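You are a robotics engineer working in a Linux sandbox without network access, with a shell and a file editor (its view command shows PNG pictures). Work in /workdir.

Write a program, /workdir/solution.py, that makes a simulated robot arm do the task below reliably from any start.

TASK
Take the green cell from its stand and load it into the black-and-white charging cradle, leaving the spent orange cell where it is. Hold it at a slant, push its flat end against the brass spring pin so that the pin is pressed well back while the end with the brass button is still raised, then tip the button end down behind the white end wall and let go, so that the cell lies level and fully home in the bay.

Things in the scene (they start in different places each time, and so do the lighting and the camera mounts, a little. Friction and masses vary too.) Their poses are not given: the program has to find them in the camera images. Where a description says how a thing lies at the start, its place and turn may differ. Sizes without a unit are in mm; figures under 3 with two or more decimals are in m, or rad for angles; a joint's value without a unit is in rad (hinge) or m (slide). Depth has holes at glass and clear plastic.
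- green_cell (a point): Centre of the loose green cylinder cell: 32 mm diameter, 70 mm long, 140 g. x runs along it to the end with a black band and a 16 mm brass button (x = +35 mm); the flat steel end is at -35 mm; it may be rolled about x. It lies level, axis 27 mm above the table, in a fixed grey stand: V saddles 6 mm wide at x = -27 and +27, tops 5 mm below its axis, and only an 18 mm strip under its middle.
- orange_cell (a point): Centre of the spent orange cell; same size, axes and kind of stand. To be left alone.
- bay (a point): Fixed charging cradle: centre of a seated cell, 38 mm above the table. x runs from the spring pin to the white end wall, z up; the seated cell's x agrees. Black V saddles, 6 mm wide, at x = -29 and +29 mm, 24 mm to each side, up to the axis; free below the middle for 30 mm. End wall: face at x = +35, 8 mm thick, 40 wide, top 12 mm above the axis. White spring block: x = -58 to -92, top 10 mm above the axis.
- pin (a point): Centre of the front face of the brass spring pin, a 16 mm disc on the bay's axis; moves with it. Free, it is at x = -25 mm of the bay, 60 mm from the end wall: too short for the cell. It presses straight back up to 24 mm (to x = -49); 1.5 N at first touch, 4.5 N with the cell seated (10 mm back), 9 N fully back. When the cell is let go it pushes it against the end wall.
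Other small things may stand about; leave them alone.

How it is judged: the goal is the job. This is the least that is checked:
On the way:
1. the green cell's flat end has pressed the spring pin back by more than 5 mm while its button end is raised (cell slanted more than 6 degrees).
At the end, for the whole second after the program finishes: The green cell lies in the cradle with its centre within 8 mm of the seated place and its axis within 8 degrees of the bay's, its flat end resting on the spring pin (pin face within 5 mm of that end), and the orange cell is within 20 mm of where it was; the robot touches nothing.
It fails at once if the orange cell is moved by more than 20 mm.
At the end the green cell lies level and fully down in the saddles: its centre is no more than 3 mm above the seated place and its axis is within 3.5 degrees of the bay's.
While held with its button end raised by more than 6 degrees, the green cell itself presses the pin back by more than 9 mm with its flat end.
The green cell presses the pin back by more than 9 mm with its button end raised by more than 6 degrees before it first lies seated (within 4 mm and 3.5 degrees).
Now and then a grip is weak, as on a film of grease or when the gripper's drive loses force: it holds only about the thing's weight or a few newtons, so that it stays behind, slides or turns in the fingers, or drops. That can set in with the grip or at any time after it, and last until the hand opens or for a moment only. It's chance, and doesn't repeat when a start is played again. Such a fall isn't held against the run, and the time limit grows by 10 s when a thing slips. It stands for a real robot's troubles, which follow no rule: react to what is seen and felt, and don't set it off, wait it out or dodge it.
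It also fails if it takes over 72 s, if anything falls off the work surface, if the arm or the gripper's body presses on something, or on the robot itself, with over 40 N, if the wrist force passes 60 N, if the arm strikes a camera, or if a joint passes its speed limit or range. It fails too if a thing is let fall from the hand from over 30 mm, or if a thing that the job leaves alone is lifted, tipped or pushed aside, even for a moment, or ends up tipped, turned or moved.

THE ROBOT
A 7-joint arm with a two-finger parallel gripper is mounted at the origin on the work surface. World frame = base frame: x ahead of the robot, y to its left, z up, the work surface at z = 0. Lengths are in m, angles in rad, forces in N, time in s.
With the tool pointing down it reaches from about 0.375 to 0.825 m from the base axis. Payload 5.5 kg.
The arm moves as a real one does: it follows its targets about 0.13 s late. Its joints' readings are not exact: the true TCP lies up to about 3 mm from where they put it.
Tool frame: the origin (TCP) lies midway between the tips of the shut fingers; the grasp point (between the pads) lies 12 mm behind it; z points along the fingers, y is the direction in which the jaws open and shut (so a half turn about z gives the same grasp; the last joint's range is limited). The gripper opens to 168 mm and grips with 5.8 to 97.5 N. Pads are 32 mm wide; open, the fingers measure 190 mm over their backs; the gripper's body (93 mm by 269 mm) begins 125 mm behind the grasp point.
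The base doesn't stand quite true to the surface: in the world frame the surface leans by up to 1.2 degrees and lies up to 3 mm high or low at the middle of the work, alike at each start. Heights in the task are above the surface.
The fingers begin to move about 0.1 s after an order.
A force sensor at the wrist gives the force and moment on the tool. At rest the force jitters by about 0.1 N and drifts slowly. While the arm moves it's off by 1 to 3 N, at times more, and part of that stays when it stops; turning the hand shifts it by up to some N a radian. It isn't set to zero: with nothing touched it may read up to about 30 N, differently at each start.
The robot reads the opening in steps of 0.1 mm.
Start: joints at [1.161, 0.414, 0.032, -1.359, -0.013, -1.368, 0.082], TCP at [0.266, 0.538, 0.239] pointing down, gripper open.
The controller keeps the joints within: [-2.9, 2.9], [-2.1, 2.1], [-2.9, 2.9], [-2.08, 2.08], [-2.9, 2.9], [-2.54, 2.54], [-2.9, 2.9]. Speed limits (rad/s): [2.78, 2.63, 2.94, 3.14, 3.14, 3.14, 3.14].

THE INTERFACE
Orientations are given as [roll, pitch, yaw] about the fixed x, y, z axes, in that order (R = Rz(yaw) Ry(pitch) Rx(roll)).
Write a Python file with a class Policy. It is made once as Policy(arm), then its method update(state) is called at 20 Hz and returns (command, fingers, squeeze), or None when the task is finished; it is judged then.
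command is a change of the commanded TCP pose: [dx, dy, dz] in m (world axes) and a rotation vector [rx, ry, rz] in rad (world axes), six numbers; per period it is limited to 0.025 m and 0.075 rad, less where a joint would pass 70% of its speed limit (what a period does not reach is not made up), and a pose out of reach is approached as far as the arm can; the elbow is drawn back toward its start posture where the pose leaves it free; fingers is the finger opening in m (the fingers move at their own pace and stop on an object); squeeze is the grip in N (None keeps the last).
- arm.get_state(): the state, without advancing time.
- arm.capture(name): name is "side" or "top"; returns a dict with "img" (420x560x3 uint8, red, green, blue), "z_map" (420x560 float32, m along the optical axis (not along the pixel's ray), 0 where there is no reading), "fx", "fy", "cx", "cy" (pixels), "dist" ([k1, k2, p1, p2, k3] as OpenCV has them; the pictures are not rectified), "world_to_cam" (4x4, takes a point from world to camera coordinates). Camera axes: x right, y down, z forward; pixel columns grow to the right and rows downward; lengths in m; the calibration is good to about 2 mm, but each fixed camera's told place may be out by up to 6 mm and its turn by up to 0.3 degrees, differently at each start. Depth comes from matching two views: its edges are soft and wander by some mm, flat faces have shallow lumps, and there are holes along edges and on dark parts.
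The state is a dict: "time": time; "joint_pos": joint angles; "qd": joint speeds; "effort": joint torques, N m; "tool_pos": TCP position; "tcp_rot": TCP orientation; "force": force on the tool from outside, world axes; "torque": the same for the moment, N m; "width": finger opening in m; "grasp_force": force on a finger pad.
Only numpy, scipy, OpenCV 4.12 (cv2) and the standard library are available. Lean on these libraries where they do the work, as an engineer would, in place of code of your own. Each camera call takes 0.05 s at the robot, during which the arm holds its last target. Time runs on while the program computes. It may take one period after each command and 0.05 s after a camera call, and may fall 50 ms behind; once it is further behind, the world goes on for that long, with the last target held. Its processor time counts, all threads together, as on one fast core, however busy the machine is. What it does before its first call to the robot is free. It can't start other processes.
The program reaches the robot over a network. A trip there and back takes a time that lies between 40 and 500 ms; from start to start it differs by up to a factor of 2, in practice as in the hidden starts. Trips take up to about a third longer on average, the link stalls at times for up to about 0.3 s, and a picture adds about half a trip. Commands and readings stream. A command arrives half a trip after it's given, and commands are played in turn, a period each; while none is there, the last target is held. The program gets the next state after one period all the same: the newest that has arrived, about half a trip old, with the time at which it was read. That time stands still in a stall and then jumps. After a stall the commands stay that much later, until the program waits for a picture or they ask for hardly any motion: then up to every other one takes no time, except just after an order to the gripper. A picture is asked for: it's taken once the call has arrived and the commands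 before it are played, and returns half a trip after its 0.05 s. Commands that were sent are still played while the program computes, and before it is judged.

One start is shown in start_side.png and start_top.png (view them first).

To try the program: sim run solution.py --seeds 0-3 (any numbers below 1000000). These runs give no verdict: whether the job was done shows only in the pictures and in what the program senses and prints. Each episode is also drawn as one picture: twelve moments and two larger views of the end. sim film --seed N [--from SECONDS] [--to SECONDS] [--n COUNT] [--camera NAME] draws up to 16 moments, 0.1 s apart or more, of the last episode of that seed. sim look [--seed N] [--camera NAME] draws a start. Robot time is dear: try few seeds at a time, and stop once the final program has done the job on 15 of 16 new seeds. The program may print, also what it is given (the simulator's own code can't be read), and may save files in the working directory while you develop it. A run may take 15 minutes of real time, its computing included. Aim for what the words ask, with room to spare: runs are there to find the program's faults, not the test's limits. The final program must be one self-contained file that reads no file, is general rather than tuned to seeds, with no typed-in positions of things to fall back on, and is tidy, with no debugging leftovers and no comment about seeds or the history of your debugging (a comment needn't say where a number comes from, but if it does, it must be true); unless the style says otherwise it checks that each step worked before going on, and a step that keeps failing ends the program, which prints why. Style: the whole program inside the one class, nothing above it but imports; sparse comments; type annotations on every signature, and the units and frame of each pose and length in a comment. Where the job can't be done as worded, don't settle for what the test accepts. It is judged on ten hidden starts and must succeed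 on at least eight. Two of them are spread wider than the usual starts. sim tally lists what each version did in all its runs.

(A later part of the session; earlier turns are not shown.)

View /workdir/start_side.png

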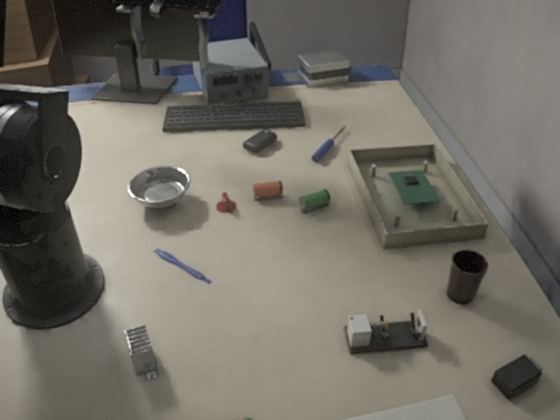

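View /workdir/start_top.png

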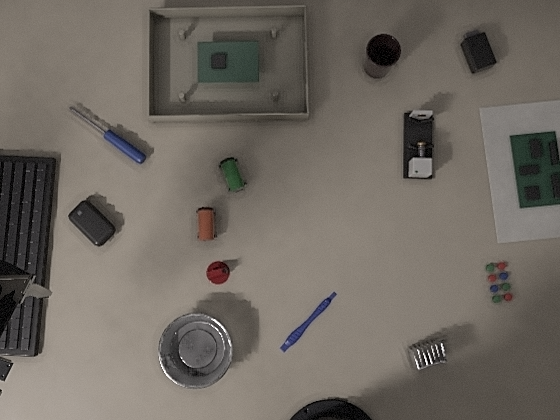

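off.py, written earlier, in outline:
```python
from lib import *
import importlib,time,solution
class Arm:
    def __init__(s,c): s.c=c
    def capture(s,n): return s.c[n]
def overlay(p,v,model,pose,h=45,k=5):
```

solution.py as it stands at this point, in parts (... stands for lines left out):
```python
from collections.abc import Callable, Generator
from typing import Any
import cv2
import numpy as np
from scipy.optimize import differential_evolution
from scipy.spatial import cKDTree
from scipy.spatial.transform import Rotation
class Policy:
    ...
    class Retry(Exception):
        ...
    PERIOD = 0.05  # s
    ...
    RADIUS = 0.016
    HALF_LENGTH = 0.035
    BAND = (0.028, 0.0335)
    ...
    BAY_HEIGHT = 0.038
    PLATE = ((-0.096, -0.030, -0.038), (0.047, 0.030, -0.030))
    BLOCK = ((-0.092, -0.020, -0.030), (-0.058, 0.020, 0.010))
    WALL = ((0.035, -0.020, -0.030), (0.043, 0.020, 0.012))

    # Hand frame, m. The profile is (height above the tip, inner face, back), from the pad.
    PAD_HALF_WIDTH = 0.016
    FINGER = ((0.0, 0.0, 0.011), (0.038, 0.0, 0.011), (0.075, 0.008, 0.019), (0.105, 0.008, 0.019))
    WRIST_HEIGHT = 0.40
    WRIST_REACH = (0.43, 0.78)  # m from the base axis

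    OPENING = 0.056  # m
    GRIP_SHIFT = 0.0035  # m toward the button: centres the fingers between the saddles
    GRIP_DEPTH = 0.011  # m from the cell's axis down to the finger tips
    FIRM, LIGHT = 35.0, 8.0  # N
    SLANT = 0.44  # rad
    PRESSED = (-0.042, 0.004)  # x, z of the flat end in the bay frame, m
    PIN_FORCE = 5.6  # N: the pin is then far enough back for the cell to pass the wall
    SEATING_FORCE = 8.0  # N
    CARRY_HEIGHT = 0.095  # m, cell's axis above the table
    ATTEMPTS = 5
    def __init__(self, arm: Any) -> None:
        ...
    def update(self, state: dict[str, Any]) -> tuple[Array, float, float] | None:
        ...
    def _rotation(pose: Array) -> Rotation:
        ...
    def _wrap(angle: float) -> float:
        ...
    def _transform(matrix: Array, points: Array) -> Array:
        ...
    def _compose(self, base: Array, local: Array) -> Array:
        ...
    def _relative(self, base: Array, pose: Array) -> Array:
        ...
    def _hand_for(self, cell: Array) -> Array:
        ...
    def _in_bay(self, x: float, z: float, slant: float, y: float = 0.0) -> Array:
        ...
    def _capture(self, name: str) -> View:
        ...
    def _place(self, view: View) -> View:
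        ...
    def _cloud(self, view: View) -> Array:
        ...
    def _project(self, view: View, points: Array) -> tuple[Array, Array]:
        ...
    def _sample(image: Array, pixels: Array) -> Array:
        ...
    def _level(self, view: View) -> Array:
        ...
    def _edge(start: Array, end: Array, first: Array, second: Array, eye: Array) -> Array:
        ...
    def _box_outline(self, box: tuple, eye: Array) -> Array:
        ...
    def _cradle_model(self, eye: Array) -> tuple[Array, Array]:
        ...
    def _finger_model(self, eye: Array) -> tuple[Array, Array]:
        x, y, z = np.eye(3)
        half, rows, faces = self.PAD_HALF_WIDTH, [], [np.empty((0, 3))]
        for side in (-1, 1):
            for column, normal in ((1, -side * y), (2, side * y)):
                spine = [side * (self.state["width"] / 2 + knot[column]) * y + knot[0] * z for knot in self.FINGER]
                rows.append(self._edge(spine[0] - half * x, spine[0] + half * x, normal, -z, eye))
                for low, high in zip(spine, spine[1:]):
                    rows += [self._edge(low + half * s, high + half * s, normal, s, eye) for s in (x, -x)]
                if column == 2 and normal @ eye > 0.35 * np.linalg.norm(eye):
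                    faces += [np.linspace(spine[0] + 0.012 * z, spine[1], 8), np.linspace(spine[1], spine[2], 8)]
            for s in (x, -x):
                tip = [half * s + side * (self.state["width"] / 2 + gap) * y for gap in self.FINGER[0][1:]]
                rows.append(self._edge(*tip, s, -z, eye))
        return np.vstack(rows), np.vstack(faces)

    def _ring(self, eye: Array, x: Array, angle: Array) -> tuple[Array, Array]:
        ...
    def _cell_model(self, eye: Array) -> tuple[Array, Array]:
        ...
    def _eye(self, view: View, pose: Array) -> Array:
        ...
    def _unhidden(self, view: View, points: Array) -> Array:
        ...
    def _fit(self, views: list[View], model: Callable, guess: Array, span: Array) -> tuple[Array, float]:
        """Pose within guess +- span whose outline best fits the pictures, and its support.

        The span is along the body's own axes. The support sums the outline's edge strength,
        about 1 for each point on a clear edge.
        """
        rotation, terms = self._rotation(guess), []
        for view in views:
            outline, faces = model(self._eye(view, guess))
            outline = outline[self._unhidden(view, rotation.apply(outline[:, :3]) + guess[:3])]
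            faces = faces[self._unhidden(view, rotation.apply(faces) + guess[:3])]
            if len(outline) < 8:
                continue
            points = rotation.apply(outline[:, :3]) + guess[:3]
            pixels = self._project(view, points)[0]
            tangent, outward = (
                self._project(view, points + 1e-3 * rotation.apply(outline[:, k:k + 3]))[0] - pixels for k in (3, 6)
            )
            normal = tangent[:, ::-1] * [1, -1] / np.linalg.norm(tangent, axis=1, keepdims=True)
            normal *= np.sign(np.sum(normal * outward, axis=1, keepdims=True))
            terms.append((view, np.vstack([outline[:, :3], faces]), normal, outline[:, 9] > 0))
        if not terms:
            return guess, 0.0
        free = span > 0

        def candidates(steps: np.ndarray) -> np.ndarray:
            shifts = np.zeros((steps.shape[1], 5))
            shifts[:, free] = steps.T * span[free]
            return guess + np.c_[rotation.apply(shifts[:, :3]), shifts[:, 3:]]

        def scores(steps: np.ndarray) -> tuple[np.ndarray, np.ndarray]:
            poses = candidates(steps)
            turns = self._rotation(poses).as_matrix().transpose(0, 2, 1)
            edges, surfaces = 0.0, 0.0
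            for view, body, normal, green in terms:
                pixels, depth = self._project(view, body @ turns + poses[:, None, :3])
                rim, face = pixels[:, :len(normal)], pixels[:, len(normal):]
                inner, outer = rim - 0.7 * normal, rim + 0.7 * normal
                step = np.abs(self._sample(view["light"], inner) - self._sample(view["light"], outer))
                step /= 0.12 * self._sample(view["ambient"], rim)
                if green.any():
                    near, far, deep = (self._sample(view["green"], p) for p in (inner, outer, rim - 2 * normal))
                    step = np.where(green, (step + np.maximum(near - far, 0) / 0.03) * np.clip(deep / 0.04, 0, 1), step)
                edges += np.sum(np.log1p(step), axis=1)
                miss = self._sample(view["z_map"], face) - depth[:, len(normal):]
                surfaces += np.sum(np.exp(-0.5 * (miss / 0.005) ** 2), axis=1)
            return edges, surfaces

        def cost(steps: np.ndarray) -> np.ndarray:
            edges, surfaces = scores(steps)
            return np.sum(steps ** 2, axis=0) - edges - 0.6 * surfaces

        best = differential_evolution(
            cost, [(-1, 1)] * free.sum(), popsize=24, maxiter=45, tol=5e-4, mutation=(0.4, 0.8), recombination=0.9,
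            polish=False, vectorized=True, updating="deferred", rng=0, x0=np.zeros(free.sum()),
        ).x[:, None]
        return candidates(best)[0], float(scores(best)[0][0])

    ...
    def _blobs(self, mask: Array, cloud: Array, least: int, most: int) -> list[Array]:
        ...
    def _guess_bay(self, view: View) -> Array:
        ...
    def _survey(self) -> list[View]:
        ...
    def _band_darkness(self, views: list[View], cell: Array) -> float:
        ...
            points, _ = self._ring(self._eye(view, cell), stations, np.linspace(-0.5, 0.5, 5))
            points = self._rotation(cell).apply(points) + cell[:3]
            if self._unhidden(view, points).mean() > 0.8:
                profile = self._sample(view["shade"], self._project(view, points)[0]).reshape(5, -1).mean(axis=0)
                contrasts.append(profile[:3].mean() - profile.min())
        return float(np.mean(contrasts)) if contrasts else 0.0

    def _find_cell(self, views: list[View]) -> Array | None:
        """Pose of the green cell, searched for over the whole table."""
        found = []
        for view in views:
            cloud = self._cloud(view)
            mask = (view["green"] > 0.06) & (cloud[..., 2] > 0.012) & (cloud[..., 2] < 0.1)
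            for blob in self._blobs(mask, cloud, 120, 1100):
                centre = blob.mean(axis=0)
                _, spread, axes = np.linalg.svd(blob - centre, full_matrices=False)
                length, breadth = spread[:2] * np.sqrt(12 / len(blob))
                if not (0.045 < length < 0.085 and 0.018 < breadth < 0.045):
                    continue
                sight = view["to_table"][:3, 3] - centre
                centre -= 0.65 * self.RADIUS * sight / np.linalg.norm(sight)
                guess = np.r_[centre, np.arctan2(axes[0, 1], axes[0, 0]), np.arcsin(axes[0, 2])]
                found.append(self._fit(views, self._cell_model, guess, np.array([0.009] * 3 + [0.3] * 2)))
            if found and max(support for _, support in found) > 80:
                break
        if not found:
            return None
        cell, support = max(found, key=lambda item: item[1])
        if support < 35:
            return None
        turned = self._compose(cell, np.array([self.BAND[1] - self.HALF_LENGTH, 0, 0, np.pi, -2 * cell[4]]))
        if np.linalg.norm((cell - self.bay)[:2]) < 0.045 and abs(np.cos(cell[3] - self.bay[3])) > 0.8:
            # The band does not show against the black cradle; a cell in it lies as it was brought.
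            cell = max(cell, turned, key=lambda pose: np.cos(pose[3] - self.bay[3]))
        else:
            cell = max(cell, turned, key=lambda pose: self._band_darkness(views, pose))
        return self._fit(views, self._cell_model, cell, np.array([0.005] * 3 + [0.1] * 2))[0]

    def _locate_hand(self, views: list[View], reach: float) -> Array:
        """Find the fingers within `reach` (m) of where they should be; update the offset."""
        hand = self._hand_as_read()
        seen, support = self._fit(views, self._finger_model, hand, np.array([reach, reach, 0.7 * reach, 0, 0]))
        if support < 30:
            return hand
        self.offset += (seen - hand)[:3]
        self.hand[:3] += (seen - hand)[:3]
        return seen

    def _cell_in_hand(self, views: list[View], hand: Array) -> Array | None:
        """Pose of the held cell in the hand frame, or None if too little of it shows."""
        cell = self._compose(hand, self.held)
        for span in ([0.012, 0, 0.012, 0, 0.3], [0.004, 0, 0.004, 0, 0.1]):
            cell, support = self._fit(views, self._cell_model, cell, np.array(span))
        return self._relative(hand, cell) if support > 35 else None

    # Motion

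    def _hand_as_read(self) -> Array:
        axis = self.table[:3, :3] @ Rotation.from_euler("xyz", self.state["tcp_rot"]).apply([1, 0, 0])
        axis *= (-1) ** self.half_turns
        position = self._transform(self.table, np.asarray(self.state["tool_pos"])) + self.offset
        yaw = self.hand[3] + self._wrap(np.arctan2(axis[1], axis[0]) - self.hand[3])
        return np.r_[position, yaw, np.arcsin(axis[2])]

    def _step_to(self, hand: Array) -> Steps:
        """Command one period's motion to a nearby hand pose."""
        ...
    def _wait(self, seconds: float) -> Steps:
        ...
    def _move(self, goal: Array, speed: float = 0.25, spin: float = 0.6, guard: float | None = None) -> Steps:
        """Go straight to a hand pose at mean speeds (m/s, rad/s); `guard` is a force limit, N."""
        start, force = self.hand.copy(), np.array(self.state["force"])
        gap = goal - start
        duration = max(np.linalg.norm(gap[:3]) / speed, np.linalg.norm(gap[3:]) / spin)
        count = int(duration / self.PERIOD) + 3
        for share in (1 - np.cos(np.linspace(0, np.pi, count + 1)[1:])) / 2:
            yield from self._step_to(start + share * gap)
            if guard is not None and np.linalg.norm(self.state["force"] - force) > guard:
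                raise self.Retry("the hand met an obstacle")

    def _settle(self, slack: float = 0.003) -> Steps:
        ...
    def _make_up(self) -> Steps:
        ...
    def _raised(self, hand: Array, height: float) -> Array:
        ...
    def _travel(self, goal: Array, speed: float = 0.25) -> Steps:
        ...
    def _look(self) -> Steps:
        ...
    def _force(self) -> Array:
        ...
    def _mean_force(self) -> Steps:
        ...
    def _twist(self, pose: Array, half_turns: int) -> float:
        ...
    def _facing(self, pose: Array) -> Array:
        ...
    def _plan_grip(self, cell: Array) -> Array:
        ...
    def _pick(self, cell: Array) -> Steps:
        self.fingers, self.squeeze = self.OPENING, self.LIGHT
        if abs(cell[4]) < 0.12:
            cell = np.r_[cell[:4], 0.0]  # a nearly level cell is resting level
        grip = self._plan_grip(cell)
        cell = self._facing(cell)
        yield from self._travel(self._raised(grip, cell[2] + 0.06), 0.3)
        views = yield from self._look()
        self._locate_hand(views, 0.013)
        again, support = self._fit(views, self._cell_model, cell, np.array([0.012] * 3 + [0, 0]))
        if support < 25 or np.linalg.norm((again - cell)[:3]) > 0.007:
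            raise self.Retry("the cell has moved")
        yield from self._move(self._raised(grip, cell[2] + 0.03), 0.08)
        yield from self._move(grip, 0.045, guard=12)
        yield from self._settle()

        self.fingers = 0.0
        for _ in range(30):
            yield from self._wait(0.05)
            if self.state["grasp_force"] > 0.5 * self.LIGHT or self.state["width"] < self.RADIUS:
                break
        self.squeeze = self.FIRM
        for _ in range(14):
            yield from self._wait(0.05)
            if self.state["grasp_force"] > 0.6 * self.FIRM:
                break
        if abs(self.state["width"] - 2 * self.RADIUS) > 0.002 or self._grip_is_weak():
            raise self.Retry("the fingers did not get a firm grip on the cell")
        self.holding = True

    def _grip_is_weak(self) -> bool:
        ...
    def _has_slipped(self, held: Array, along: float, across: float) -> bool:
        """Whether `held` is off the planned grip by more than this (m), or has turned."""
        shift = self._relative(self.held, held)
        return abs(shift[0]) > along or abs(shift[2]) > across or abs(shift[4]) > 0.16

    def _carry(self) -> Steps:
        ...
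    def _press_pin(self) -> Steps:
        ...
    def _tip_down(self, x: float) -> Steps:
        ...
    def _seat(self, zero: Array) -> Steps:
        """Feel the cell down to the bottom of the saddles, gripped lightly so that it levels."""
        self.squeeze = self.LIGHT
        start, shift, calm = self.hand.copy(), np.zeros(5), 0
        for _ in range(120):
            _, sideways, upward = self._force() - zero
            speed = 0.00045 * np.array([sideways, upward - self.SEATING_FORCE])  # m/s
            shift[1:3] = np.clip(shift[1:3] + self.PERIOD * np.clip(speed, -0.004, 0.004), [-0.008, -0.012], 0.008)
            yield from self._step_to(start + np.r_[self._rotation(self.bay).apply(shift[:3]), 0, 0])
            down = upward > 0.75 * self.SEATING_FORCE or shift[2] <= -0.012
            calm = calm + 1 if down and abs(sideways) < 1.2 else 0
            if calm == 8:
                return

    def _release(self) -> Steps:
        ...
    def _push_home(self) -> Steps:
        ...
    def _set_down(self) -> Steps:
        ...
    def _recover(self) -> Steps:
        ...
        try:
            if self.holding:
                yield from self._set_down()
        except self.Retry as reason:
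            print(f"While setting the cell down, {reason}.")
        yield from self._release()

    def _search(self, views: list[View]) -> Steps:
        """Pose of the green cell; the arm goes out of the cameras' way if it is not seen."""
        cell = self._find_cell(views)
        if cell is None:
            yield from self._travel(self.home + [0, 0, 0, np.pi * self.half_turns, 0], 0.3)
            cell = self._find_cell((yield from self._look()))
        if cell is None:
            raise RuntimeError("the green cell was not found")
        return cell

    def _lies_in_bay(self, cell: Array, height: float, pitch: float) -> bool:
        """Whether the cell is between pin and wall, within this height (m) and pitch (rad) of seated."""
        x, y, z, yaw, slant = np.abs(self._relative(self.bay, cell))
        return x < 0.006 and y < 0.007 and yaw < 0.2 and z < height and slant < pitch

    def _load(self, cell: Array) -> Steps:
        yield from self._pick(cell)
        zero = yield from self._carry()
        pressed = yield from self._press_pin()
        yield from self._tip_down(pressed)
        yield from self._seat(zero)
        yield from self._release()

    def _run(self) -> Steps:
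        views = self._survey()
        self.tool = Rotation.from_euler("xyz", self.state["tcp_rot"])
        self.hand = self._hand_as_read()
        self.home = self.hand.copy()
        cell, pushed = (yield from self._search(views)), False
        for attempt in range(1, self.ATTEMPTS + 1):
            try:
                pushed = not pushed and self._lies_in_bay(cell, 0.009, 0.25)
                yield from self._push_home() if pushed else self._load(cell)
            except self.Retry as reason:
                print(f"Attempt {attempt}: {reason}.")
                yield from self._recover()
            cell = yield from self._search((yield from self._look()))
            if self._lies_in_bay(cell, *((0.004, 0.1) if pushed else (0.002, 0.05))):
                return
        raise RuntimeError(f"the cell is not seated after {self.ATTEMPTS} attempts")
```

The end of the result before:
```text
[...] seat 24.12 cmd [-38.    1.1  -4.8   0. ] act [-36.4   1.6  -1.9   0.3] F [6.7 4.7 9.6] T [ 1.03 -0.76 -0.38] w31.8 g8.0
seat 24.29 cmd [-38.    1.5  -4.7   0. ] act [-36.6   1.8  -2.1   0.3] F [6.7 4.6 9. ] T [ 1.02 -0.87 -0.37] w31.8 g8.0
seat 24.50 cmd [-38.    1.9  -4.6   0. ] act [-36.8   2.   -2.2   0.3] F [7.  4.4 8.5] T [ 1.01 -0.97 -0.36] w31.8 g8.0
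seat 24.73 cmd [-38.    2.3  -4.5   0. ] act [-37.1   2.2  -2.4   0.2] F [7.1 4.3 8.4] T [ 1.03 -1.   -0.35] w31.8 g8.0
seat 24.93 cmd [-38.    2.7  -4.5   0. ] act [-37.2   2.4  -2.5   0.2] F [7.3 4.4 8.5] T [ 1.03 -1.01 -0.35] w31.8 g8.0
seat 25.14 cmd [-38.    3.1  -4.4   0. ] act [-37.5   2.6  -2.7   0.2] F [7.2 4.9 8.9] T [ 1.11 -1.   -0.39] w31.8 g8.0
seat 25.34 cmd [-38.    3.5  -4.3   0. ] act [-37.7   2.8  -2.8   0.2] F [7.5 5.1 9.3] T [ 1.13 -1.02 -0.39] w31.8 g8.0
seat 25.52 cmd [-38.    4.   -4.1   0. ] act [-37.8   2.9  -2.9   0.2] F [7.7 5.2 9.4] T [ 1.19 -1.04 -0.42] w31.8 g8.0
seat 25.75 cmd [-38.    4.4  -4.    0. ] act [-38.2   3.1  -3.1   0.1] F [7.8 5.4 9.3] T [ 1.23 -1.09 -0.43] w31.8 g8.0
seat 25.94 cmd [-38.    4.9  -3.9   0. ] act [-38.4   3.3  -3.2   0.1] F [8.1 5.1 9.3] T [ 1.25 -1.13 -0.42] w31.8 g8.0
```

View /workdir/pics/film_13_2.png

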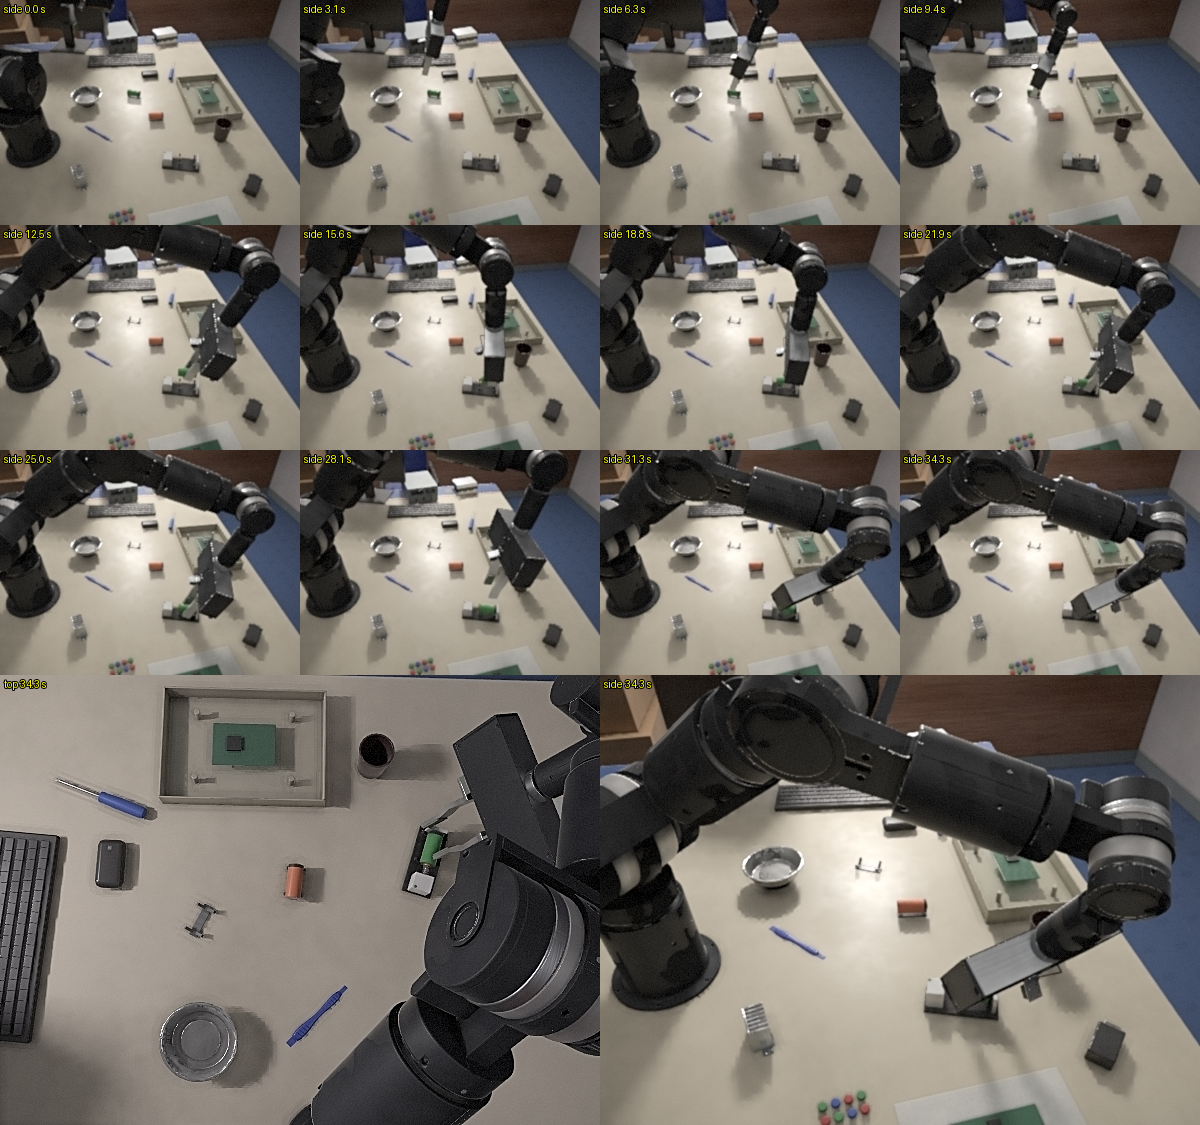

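```bash
cd /workdir; cat > o4.py <<'E'
import sys
from off import *
def load(f):
    d=pickle.load(open(f,'rb'));A=Arm({});p=solution.Policy(A);p.table=d['table'];p.bay=d['bay'];p.levelling=d['lev']
    def at(k):
        (n,i,a),(_,_,b)=d['caps'][2*k:2*k+2];A.c={'top':a,'side':b}
        i=min(i+1,len(d['log'])-1);_,p.state,p.hand,p.offset,p.held,_=[x.copy() if hasattr(x,'copy') else x for x in d['log'][i]]
        return n,[p._capture(c) for c in('top','side')]
    return d,p,at
if __name__=='__main__':
  T=[]
  for f in sys.argv[1:]:
    d,p,at=load(f'data/{f}.pkl');r=[]
    for k in (1,2):
        n,V=at(k);h=p._hand_as_read()
        r+=[overlay(p,v,p._finger_model,h,55,3) for v in V]
    n,V=at(4);r+=[overlay(p,v,p._cell_model,p.bay,55,3) for v in V]
    T.append(np.hstack(r))
  cv2.imwrite('pics/Z.png',np.vstack(T))
E
python3 o4.py r_52_16 r_55_10 r_56_25 r_64_22
```

View /workdir/pics/Z.png

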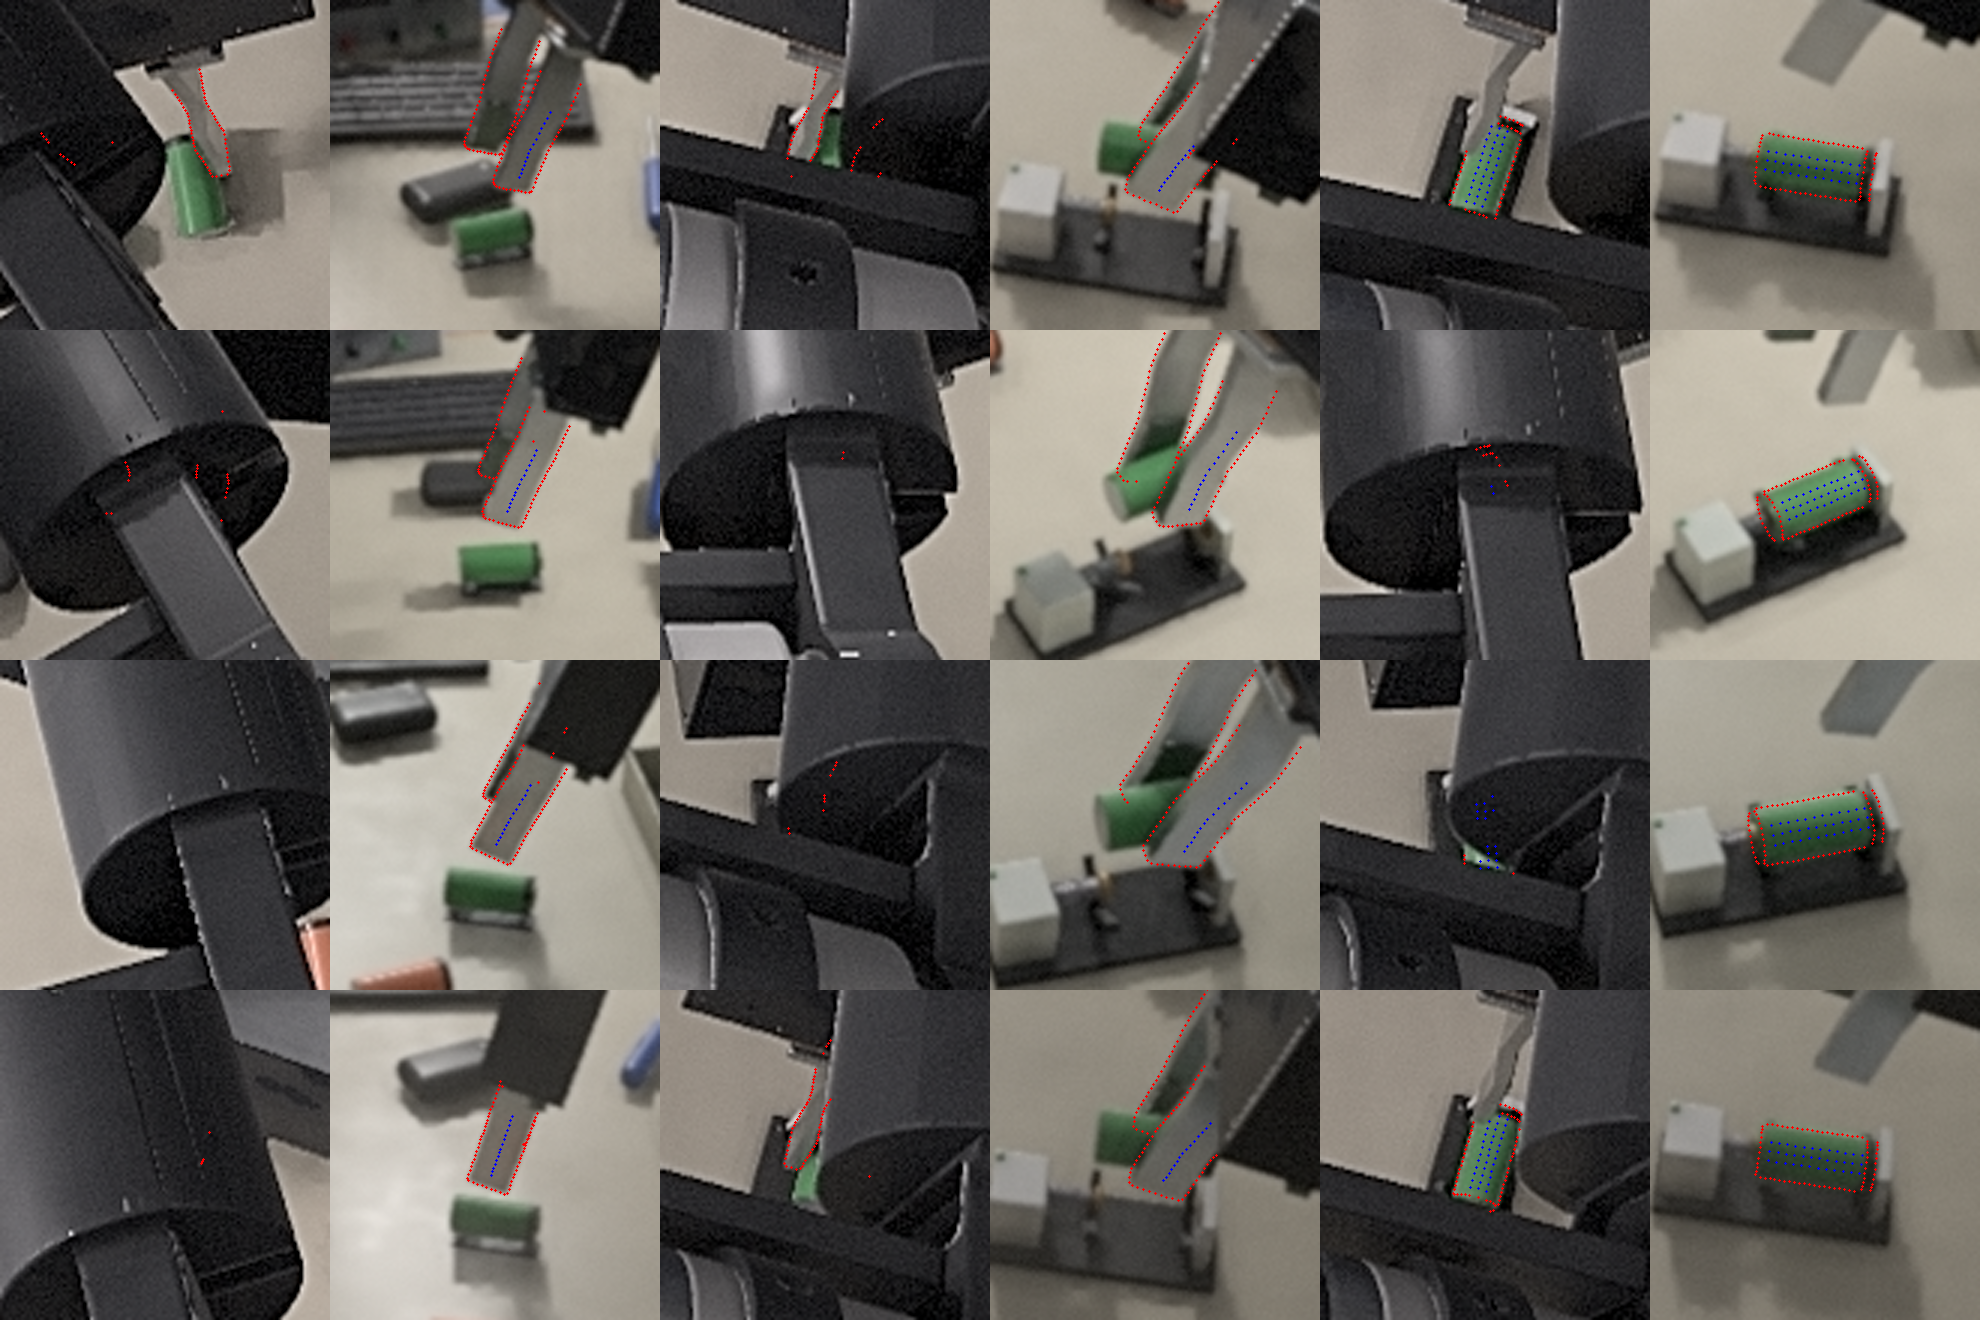

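```bash
cd /workdir; cat > o5.py <<'E'
from o4 import *
np.set_printoptions(precision=1)
for f in sys.argv[1:]:
    d,p,at=load(f'data/{f}.pkl')
    for k in (1,2,3):
        n,V=at(k);h=p._hand_as_read();v=V[1];e=p._eye(v,h)
        z=np.arange(8,100,8)/1000;y=np.sign(e[1])*(p.state['width']/2+np.interp(z,*np.array(p.FINGER)[:,[0,2]].T))
        P=np.stack([np.c_[z*0+x,y,z] for x in(-.004,0,.004)]);P=P@p._rotation(h).as_matrix().T+h[:3];uv,dz=p._project(v,P)
        r=(p._sample(v['z_map'],uv)-dz).mean(0)*1e3
        c=p._compose(h,p.held);F=p._rotation(c).apply(p._ring(p._eye(v,c),np.linspace(-.029,-.017,4),np.array([-.3,0,.3]))[0])+c[:3];uv,dz=p._project(v,F)
        print(f,n[:6],'top',p._fit(V[:1],p._finger_model,h,np.array([1e-4,0,0,0,0]))[1]//1,'cos%.2f'%(e[1]/np.linalg.norm(e)),r,'cell %.1f'%np.median((p._sample(v['z_map'],uv)-dz)*1e3))
    n,V=at(0);v=V[1];P=np.array([[-.075+x,y,.01] for x in(-.005,0,.005) for y in(-.005,0,.005)]+[[x,y,-.03] for x in(-.005,0,.005) for y in(-.005,0,.005)]);uv,dz=p._project(v,p._rotation(p.bay).apply(P)+p.bay[:3]);print(' block,plate',((p._sample(v['z_map'],uv)-dz)*1e3).reshape(2,9).mean(1))
    L=[l for l in d['log'] if l[0]=='_seat'][-1];_,p.state,p.hand,p.offset,p.held,_=L;print(' seated at',p._relative(p.bay,p._compose(p._hand_as_read(),p.held))*1e3)
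E
python3 o5.py r_52_16 r_55_10 r_56_25 r_64_22
```

```text
r_52_16 _pick top 72.0 cos-0.81 [-166.6    1.    -0.7    2.9    3.9    3.8    2.7    1.7   -0.3    1.1   -0.6    0.1] cell 152.7
r_52_16 _carry top 64.0 cos-0.68 [   2.6    1.6    1.2    0.9    0.8 -430.9 -343.5 -299.6 -409.7 -283.1 -128.4 -128. ] cell 3.0
r_52_16 _tip_d top 17.0 cos-0.65 [   2.7    2.3    4.     3.8  -43.4  -83.9  -83.5 -340.  -132.2 -134.9 -132.7 -193.1] cell 4.2
 block,plate [ 0.6 -1.6]
 seated at [-2.  -0.3  0.7  0.6  5.7]
r_55_10 _pick top 8.0 cos-0.85 [ -4.6  -3.5  -2.8  -2.7  -1.    0.8   0.7  -1.3  -2.  -87.   -3.2  -4. ] cell 152.3
r_55_10 _carry top 0.0 cos-0.59 [-0.8 -2.2 -1.2 -2.2  0.2  0.9 -0.3 -2.5 -2.4 -1.7  0.7  2.7] cell 0.9
r_55_10 _tip_d top 0.0 cos-0.57 [-1.2 -3.2 -1.  -1.1  0.5  3.2  2.7  2.   2.1 -0.3  1.2  0.1] cell 0.4
 block,plate [  1.  -18.4]
 seated at [-2.4  0.8 -1.5 -0.4  1.4]
r_56_25 _pick top 0.0 cos-0.82 [ -37.5   -1.3   -1.4   -1.2   -1.2   -0.3   -0.4   -1.3  -59.2 -169.8    0.3    0.9] cell 182.4
r_56_25 _carry top 3.0 cos-0.58 [-7.8 -6.8 -5.7 -6.6 -5.6 -2.1 -1.2 -1.5 -0.3 -2.1 -2.5 -2.6] cell -6.5
r_56_25 _tip_d top 0.0 cos-0.55 [-7.  -5.5 -4.  -6.3 -3.8 -1.8  0.3 -0.8 -0.9 -3.6 -4.4 -3. ] cell -5.7
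 block,plate [-33.7  -1.6]
 seated at [-3.7  3.3 -3.3 -1.9  1.1]
r_64_22 _pick top 0.0 cos-0.80 [   3.2    2.1    1.3   -0.9    0.2   -1.4   -1.2 -174.3   -2.3   -1.   -10.2 -196.7] cell 181.9
r_64_22 _carry top 63.0 cos-0.66 [  0.4   0.4   0.6  -8.6   1.2   3.4   4.2   2.3  -3.9 -35.3 -64.4 -90.3] cell 1.1
r_64_22 _tip_d top 44.0 cos-0.63 [   2.     1.6    1.8    1.1   -0.    -0.1   -2.2 -231.  -302.6 -334.3 -362.1  -92.5] cell 1.5
 block,plate [0.1 0.7]
 seated at [-3.4 -0.2  0.7 -0.6 -1. ]
```

```bash
cd /workdir; python3 - <<'E'
s=open('solution.py').read()
def rep(a,b):
    global s
    assert a in s,a
    s=s.replace(a,b)
def sub(start,end,new):
    global s
    a=s.index(start);b=s.index(end) if end else len(s)
    s=s[:a]+new+s[b:]
rep("(0.038, 0.0, 0.011), (0.075, 0.008, 0.019)","(0.048, 0.0, 0.011), (0.082, 0.008, 0.019)")
rep('''                    faces += [np.linspace(spine[0] + 0.012 * z, spine[1], 8), np.linspace(spine[1], spine[2], 8)]''',
'''                    middle = np.vstack([np.linspace(spine[0] + 0.014 * z, spine[1], 10), np.linspace(*spine[1:3], 5)])
                    faces += [middle + shift * x for shift in (-0.005, 0, 0.005)]''')
rep("edges - 0.6 * surfaces","edges - 1.5 * surfaces")
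rep('''            terms.append(''','''            terms.append(''')
sub("    def _find_cell","    def _locate_hand",'''    def _fit_cell(self, views: list[View], guess: Array, span: list[float]) -> tuple[Array, float]:
        rough, _ = self._fit(views, self._cell_model, guess, np.array(span))
        return self._fit(views, self._cell_model, rough, np.array(span) / 3)

    def _find_cell(self, views: list[View]) -> Array | None:
        """Pose of the green cell, searched for over the whole table."""
        found = []
        for view in views:
            cloud = self._cloud(view)
            mask = cv2.erode((view["green"] > 0.045).astype(np.uint8), np.ones((3, 3))) > 0
            for blob in self._blobs(mask & (cloud[..., 2] > 0.012) & (cloud[..., 2] < 0.11), cloud, 90, 1000):
                centre = blob.mean(axis=0)
                _, spread, axes = np.linalg.svd(blob - centre, full_matrices=False)
                length, breadth = spread[:2] * np.sqrt(12 / len(blob))
                if not (0.04 < length < 0.085 and 0.014 < breadth < 0.045):
                    continue
                sight = view["to_table"][:3, 3] - centre
                centre -= 0.7 * self.RADIUS * sight / np.linalg.norm(sight)
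                guess = np.r_[centre, np.arctan2(axes[0, 1], axes[0, 0]), np.arcsin(axes[0, 2])]
                found.append(self._fit_cell(views, guess, [0.009, 0.009, 0.009, 0.3, 0.3]))
        cell, support = max(found, key=lambda item: item[1], default=(None, 0))
        if support < 75:
            return None
        turned = self._compose(cell, np.array([self.BAND[1] - self.HALF_LENGTH, 0, 0, np.pi, -2 * cell[4]]))
        if np.linalg.norm((cell - self.bay)[:2]) < 0.045 and abs(np.cos(cell[3] - self.bay[3])) > 0.8:
            # The band does not show against the black cradle; a cell in it lies as it was brought.
            cell = max(cell, turned, key=lambda pose: np.cos(pose[3] - self.bay[3]))
        else:
            cell = max(cell, turned, key=lambda pose: self._band_darkness(views, pose))
        return self._fit(views, self._cell_model, cell, np.array([0.005, 0.003, 0.003, 0.1, 0.1]))[0]

    def _seating_error(self, views: list[View]) -> Array | None:
        """Pose of the cell in the bay frame, or None if it is not between pin and wall."""
        cell, support = self._fit_cell(views, self.bay, [0.012, 0.003, 0.012, 0.05, 0.35])
        error = self._relative(self.bay, cell)
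        return error if support > 50 and abs(error[0]) < 0.005 and error[2] < 0.009 and abs(error[4]) < 0.22 else None

''')
sub("    def _cell_in_hand","    # Motion",'''    def _cell_in_hand(self, views: list[View], hand: Array) -> Array | None:
        """Pose of the held cell in the hand frame, or None if too little of it shows.

        So little shows that a turn in the fingers is believed only if it fits clearly better.
        """
        guess = self._compose(hand, self.held)
        cell, support = self._fit_cell(views, guess, [0.014, 0, 0.012, 0, 0])
        turned, better = self._fit_cell(views, guess, [0.014, 0, 0.012, 0, 0.5])
        if better > 1.15 * support and abs(turned[4] - guess[4]) > 0.15:
            cell, support = turned, better
        return self._relative(hand, cell) if support > 25 else None

''')
rep('''                raise self.Retry("the hand met an obstacle")''','''                yield from self._move(self._hand_as_read(), 0.3)
                raise self.Retry("the hand met an obstacle")''')
rep("abs(shift[4]) > 0.16","abs(shift[4]) > 0.15")
rep("yield from self._move(grip, 0.045, guard=12)","yield from self._move(grip, 0.02, guard=8)")
rep("self._raised(grip, cell[2] + 0.03), 0.08)","self._raised(grip, grip[2] + 0.028), 0.06)")
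rep('''            speed = 0.00045 * np.array([sideways, upward - self.SEATING_FORCE])  # m/s
            shift[1:3] = np.clip(shift[1:3] + self.PERIOD * np.clip(speed, -0.004, 0.004), [-0.008, -0.012], 0.008)
''','''            speed = np.clip([0.0008 * sideways, 0.0005 * (upward - self.SEATING_FORCE)], -0.004, 0.004)  # m/s
            shift[1:3] = np.clip(shift[1:3] + self.PERIOD * speed, [-0.009, -0.014], 0.009)
''')
rep("shift[2] <= -0.012","shift[2] <= -0.014")
rep("if calm == 8","if calm == 6")
sub("    def _search",None,'''    def _load(self, cell: Array) -> Steps:
        yield from self._pick(cell)
        zero = yield from self._carry()
        pressed = yield from self._press_pin()
        yield from self._tip_down(pressed)
        yield from self._seat(zero)
        yield from self._release()
        return self._seating_error((yield from self._look()))

    def _finish(self, error: Array) -> Steps:
        """See to it that a cell with this pose in the bay frame is fully down."""
        for height, pitch in ((0.0015, 0.05), (0.003, 0.08)):  # m, rad
            if error is not None and error[2] < height and abs(error[4]) < pitch:
                return
            yield from self._push_home()
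            error = self._seating_error((yield from self._look()))
        if error is None or error[2] > height or abs(error[4]) > pitch:
            raise RuntimeError("the cell is in the cradle but will not go fully down")

    def _run(self) -> Steps:
        views = self._survey()
        self.tool = Rotation.from_euler("xyz", self.state["tcp_rot"])
        self.hand = self._hand_as_read()
        home = self.hand.copy()
        for attempt in range(1, self.ATTEMPTS + 1):
            try:
                cell = self._find_cell(views)
                if cell is None:
                    raise self.Retry("the green cell was not found")
                error = yield from self._load(cell)
            except self.Retry as reason:
                print(f"Attempt {attempt}: {reason}.")
                error = None
                yield from self._recover()
            if error is None:
                yield from self._travel(home + [0, 0, 0, np.pi * self.half_turns, 0], 0.4)
                views = yield from self._look()
                error = self._seating_error(views)
            if error is not None:
                return (yield from self._finish(error))
        raise RuntimeError(f"the cell is not in the cradle after {self.ATTEMPTS} attempts")
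''')
open('solution.py','w').write(s)
E
cat > o6.py <<'E'
from o4 import *
np.set_printoptions(precision=1)
for f in sys.argv[1:]:
    d,p,at=load(f'data/{f}.pkl');print(f)
    n,V=at(0);c=p._find_cell(V);print('  cell',c*1e3,'seaterr',p._seating_error(V))
    L=[l for l in d['log'] if l[0]=='_seat'][-1]
    for k in (1,2,3):
        n,V=at(k);old=p.offset.copy();t=time.process_time();h=p._locate_hand(V,.013 if k==1 else .008);held=p._cell_in_hand(V,h) if k>1 else None
        out=''
        if held is not None:
            p.state,p.hand=L[1],L[2];out='held %s seated at %s sup %.0f'%(held*1e3,p._relative(p.bay,p._compose(p._hand_as_read(),held))*1e3,p._fit_cell(V,p._compose(h,held),[.002,0,0,0,0])[1])
        print('  ',n,old*1e3,'->',p.offset*1e3,out,'%.2f'%(time.process_time()-t))
    n,V=at(4);c=p._find_cell(V);e=p._seating_error(V);print('  final',None if e is None else e*1e3,p._fit_cell(V,p.bay,[.002,0,0,0,0])[1]//1,None if c is None else p._relative(p.bay,c)*1e3)
E
export OMP_NUM_THREADS=1 OPENBLAS_NUM_THREADS=1; python3 o6.py r_52_16 r_55_10 r_56_25 r_64_22; python3 off.py | cut -c1-3,58-
```

```text
r_52_16
  cell [502.3 381.5  27.7 260.4 -49.9] seaterr None
   _pick [4.2 2.6 0.9] -> [3.2 1.6 2.6]  0.02
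   _carry [ 4.4 -0.6  1. ] -> [ 4.2 -0.2  0. ] held [ -2.8  -0.   11.5   0.  380. ] seated at [-2.4  0.  -1.7  0.6  5.7] sup 52 0.14
   _tip_down [ 4.4 -0.6  1. ] -> [ 4.7  0.7 -1.5] held [ -2.8   0.   10.7   0.  380. ] seated at [-2.7  1.1 -3.9  0.6  5.7] sup 44 0.12
  final [  0.3  -0.3  -0.3 -14.8  18.2] 168.0 [  0.5  -0.1  -0.3 -12.1  12.5]
r_55_10
  cell [ 529.9  353.9   25.4 6193.7   22.9] seaterr None
   _pick [ 3.1  7.6 -0.2] -> [3.1 5.5 1.2]  0.02
   _carry [ 1.6  5.5 -1.7] -> [ 1.1  3.9 -0.8] held [ -0.7   0.   14.6   0.  380. ] seated at [-2.6 -0.5 -0.4 -0.4  1.4] sup 63 0.08
   _tip_down [ 1.6  5.5 -1.7] -> [ 0.6  4.5 -1.9] held [ -1.7   0.   14.6   0.  380. ] seated at [-3.9  0.2 -1.2 -0.4  1.4] sup 59 0.09
  final [-0.2  0.9 -1.6 21.5 16.4] 106.0 [-0.3  1.  -1.6 26.2 16.5]
r_56_25
  cell [ 556.1  206.1   26.5 -323.3   16.8] seaterr None
   _pick [ 4.3  2.1 -2.1] -> [ 4.   0.6 -1.5]  0.02
   _carry [ 4.9  3.2 -5.3] -> [ 3.2  0.  -1.7] held [ -3.    0.   12.8   0.  380. ] seated at [-5.1  0.2  0.9 -1.9  1.1] sup 64 0.07
   _tip_down [ 4.9  3.2 -5.3] -> [ 4.   0.4 -1.8] held [ -7.   -0.   11.4   0.  380. ] seated at [-8.4  0.6  0.9 -1.9  1.1] sup 44 0.11
  final [ -1.2  -0.4  -1.3  -1.3 -33.1] 94.0 [ -1.2  -0.4  -1.3   2.3 -36.6]
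r_64_22
  cell [ 528.2  204.1   26.7 5945.9   45.3] seaterr None
   _pick [-2.1  0.7 -2.1] -> [-2.3 -0.  -1.7]  0.02
   _carry [-0.7 -1.1 -1.9] -> [-0.5 -1.4 -1.9] held [ -5.8  -0.   10.    0.  260. ] seated at [-3.4 -0.4  0.7 -0.6 -1. ] sup 78 0.11
   _tip_down [-0.7 -1.1 -1.9] -> [-1.  -0.5 -6. ] held [ -6.1  -0.   12.9   0.  260. ] seated at [-3.7  0.3 -0.7 -0.6 -1. ] sup 43 0.10
  final [-0.2 -0.2 -1.4 13.5 31.1] 163.0 [-0.3 -0.2 -1.4 10.5 33.4]
g0 0 cell [ 0.5561  0.2061  0.0265 -0.3233  0.0168] [261, 276, 207, 207, 187, 188, 190, 190, 190] band 0.60 0.06 0.16 0.23
g0 7 cell [ 0.5557  0.2056  0.027  -0.3074  0.0198] [274, 274, 206, 207, 187, 188, 190, 190, 190] band 0.59 0.07 0.16 0.32
g0 6 cell [ 0.5561  0.2052  0.0275 -0.3065  0.0127] [265, 269, 207, 210, 188, 189, 191, 191, 191] band 0.58 0.06 0.15 0.22
g1 3 cell [0.5299 0.3539 0.0254 6.1937 0.0229] [280, 281, 218, 217, 211, 212, 211, 211, 211] band 0.55 0.10 0.16 0.22
g1 4 cell [ 0.5284  0.3539  0.0258 -0.0613 -0.0566] [277, 280, 218, 217, 211, 211, 211, 212, 211] band 0.53 0.09 0.15 0.33
g1 3 cell [ 0.5294  0.3534  0.0259 -0.1017  0.016 ] [275, 281, 216, 216, 213, 213, 214, 214, 214] band 0.52 0.12 0.16 0.25
g2 3 cell [ 0.5024  0.3814  0.0277  0.2576 -0.0517] [306, 300, 200, 198, 202, 202, 215] band 0.44 0.04 0.16 0.19
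g2 4 cell [ 0.5025  0.3813  0.0271  0.2145 -0.0284] [301, 300, 203, 199, 192, 192, 213] band 0.45 0.01 0.14 0.12
g2 2 cell [ 0.5026  0.3815  0.0271  0.2272 -0.0109] [300, 301, 202, 197, 190, 190, 199] band 0.46 0.02 0.14 0.15
g3 61 cell [ 0.4613  0.2857  0.0265 -0.4255 -0.0067] [296, 294, 200, 204, 179, 179, 181, 182, 182] band 0.52 0.05 0.15 0.20
g3 54 cell [ 0.4609  0.285   0.0271 -0.4294 -0.0292] [300, 294, 199, 202, 180, 163, 181, 182, 77, 76, 181] band 0.53 0.06 0.13 0.33
g3 68 cell [ 0.4612  0.286   0.0267 -0.4426  0.0137] [303, 296, 200, 199, 179, 179, 182, 182, 81, 80, 182] band 0.53 0.05 0.13 0.46
g4 3 cell [0.4115 0.1592 0.026  5.8323 0.0028] [281, 290, 188, 189, 194, 195, 194, 194, 194] band 0.48 0.08 0.15 0.27
g4 04 cell [0.4121 0.1589 0.0255 5.8217 0.0133] [289, 292, 189, 194, 195, 194, 194, 194, 194] band 0.47 0.08 0.14 0.26
g4 8 cell [0.4115 0.1592 0.0252 5.8276 0.0573] [291, 291, 188, 190, 195, 196, 195, 194, 195] band 0.46 0.07 0.14 0.29
g5 84 cell [0.5282 0.2041 0.0267 5.9459 0.0453] [290, 293, 184, 185, 155, 155, 159] band 0.45 0.03 0.15 0.12
g5 75 cell [0.5281 0.2043 0.0266 5.9377 0.0582] [289, 289, 184, 185, 152, 152, 158] band 0.45 0.03 0.14 0.14
g5 60 cell [0.528  0.2044 0.0263 5.9488 0.0511] [299, 291, 184, 183, 153, 153, 158] band 0.44 0.03 0.14 0.19
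```

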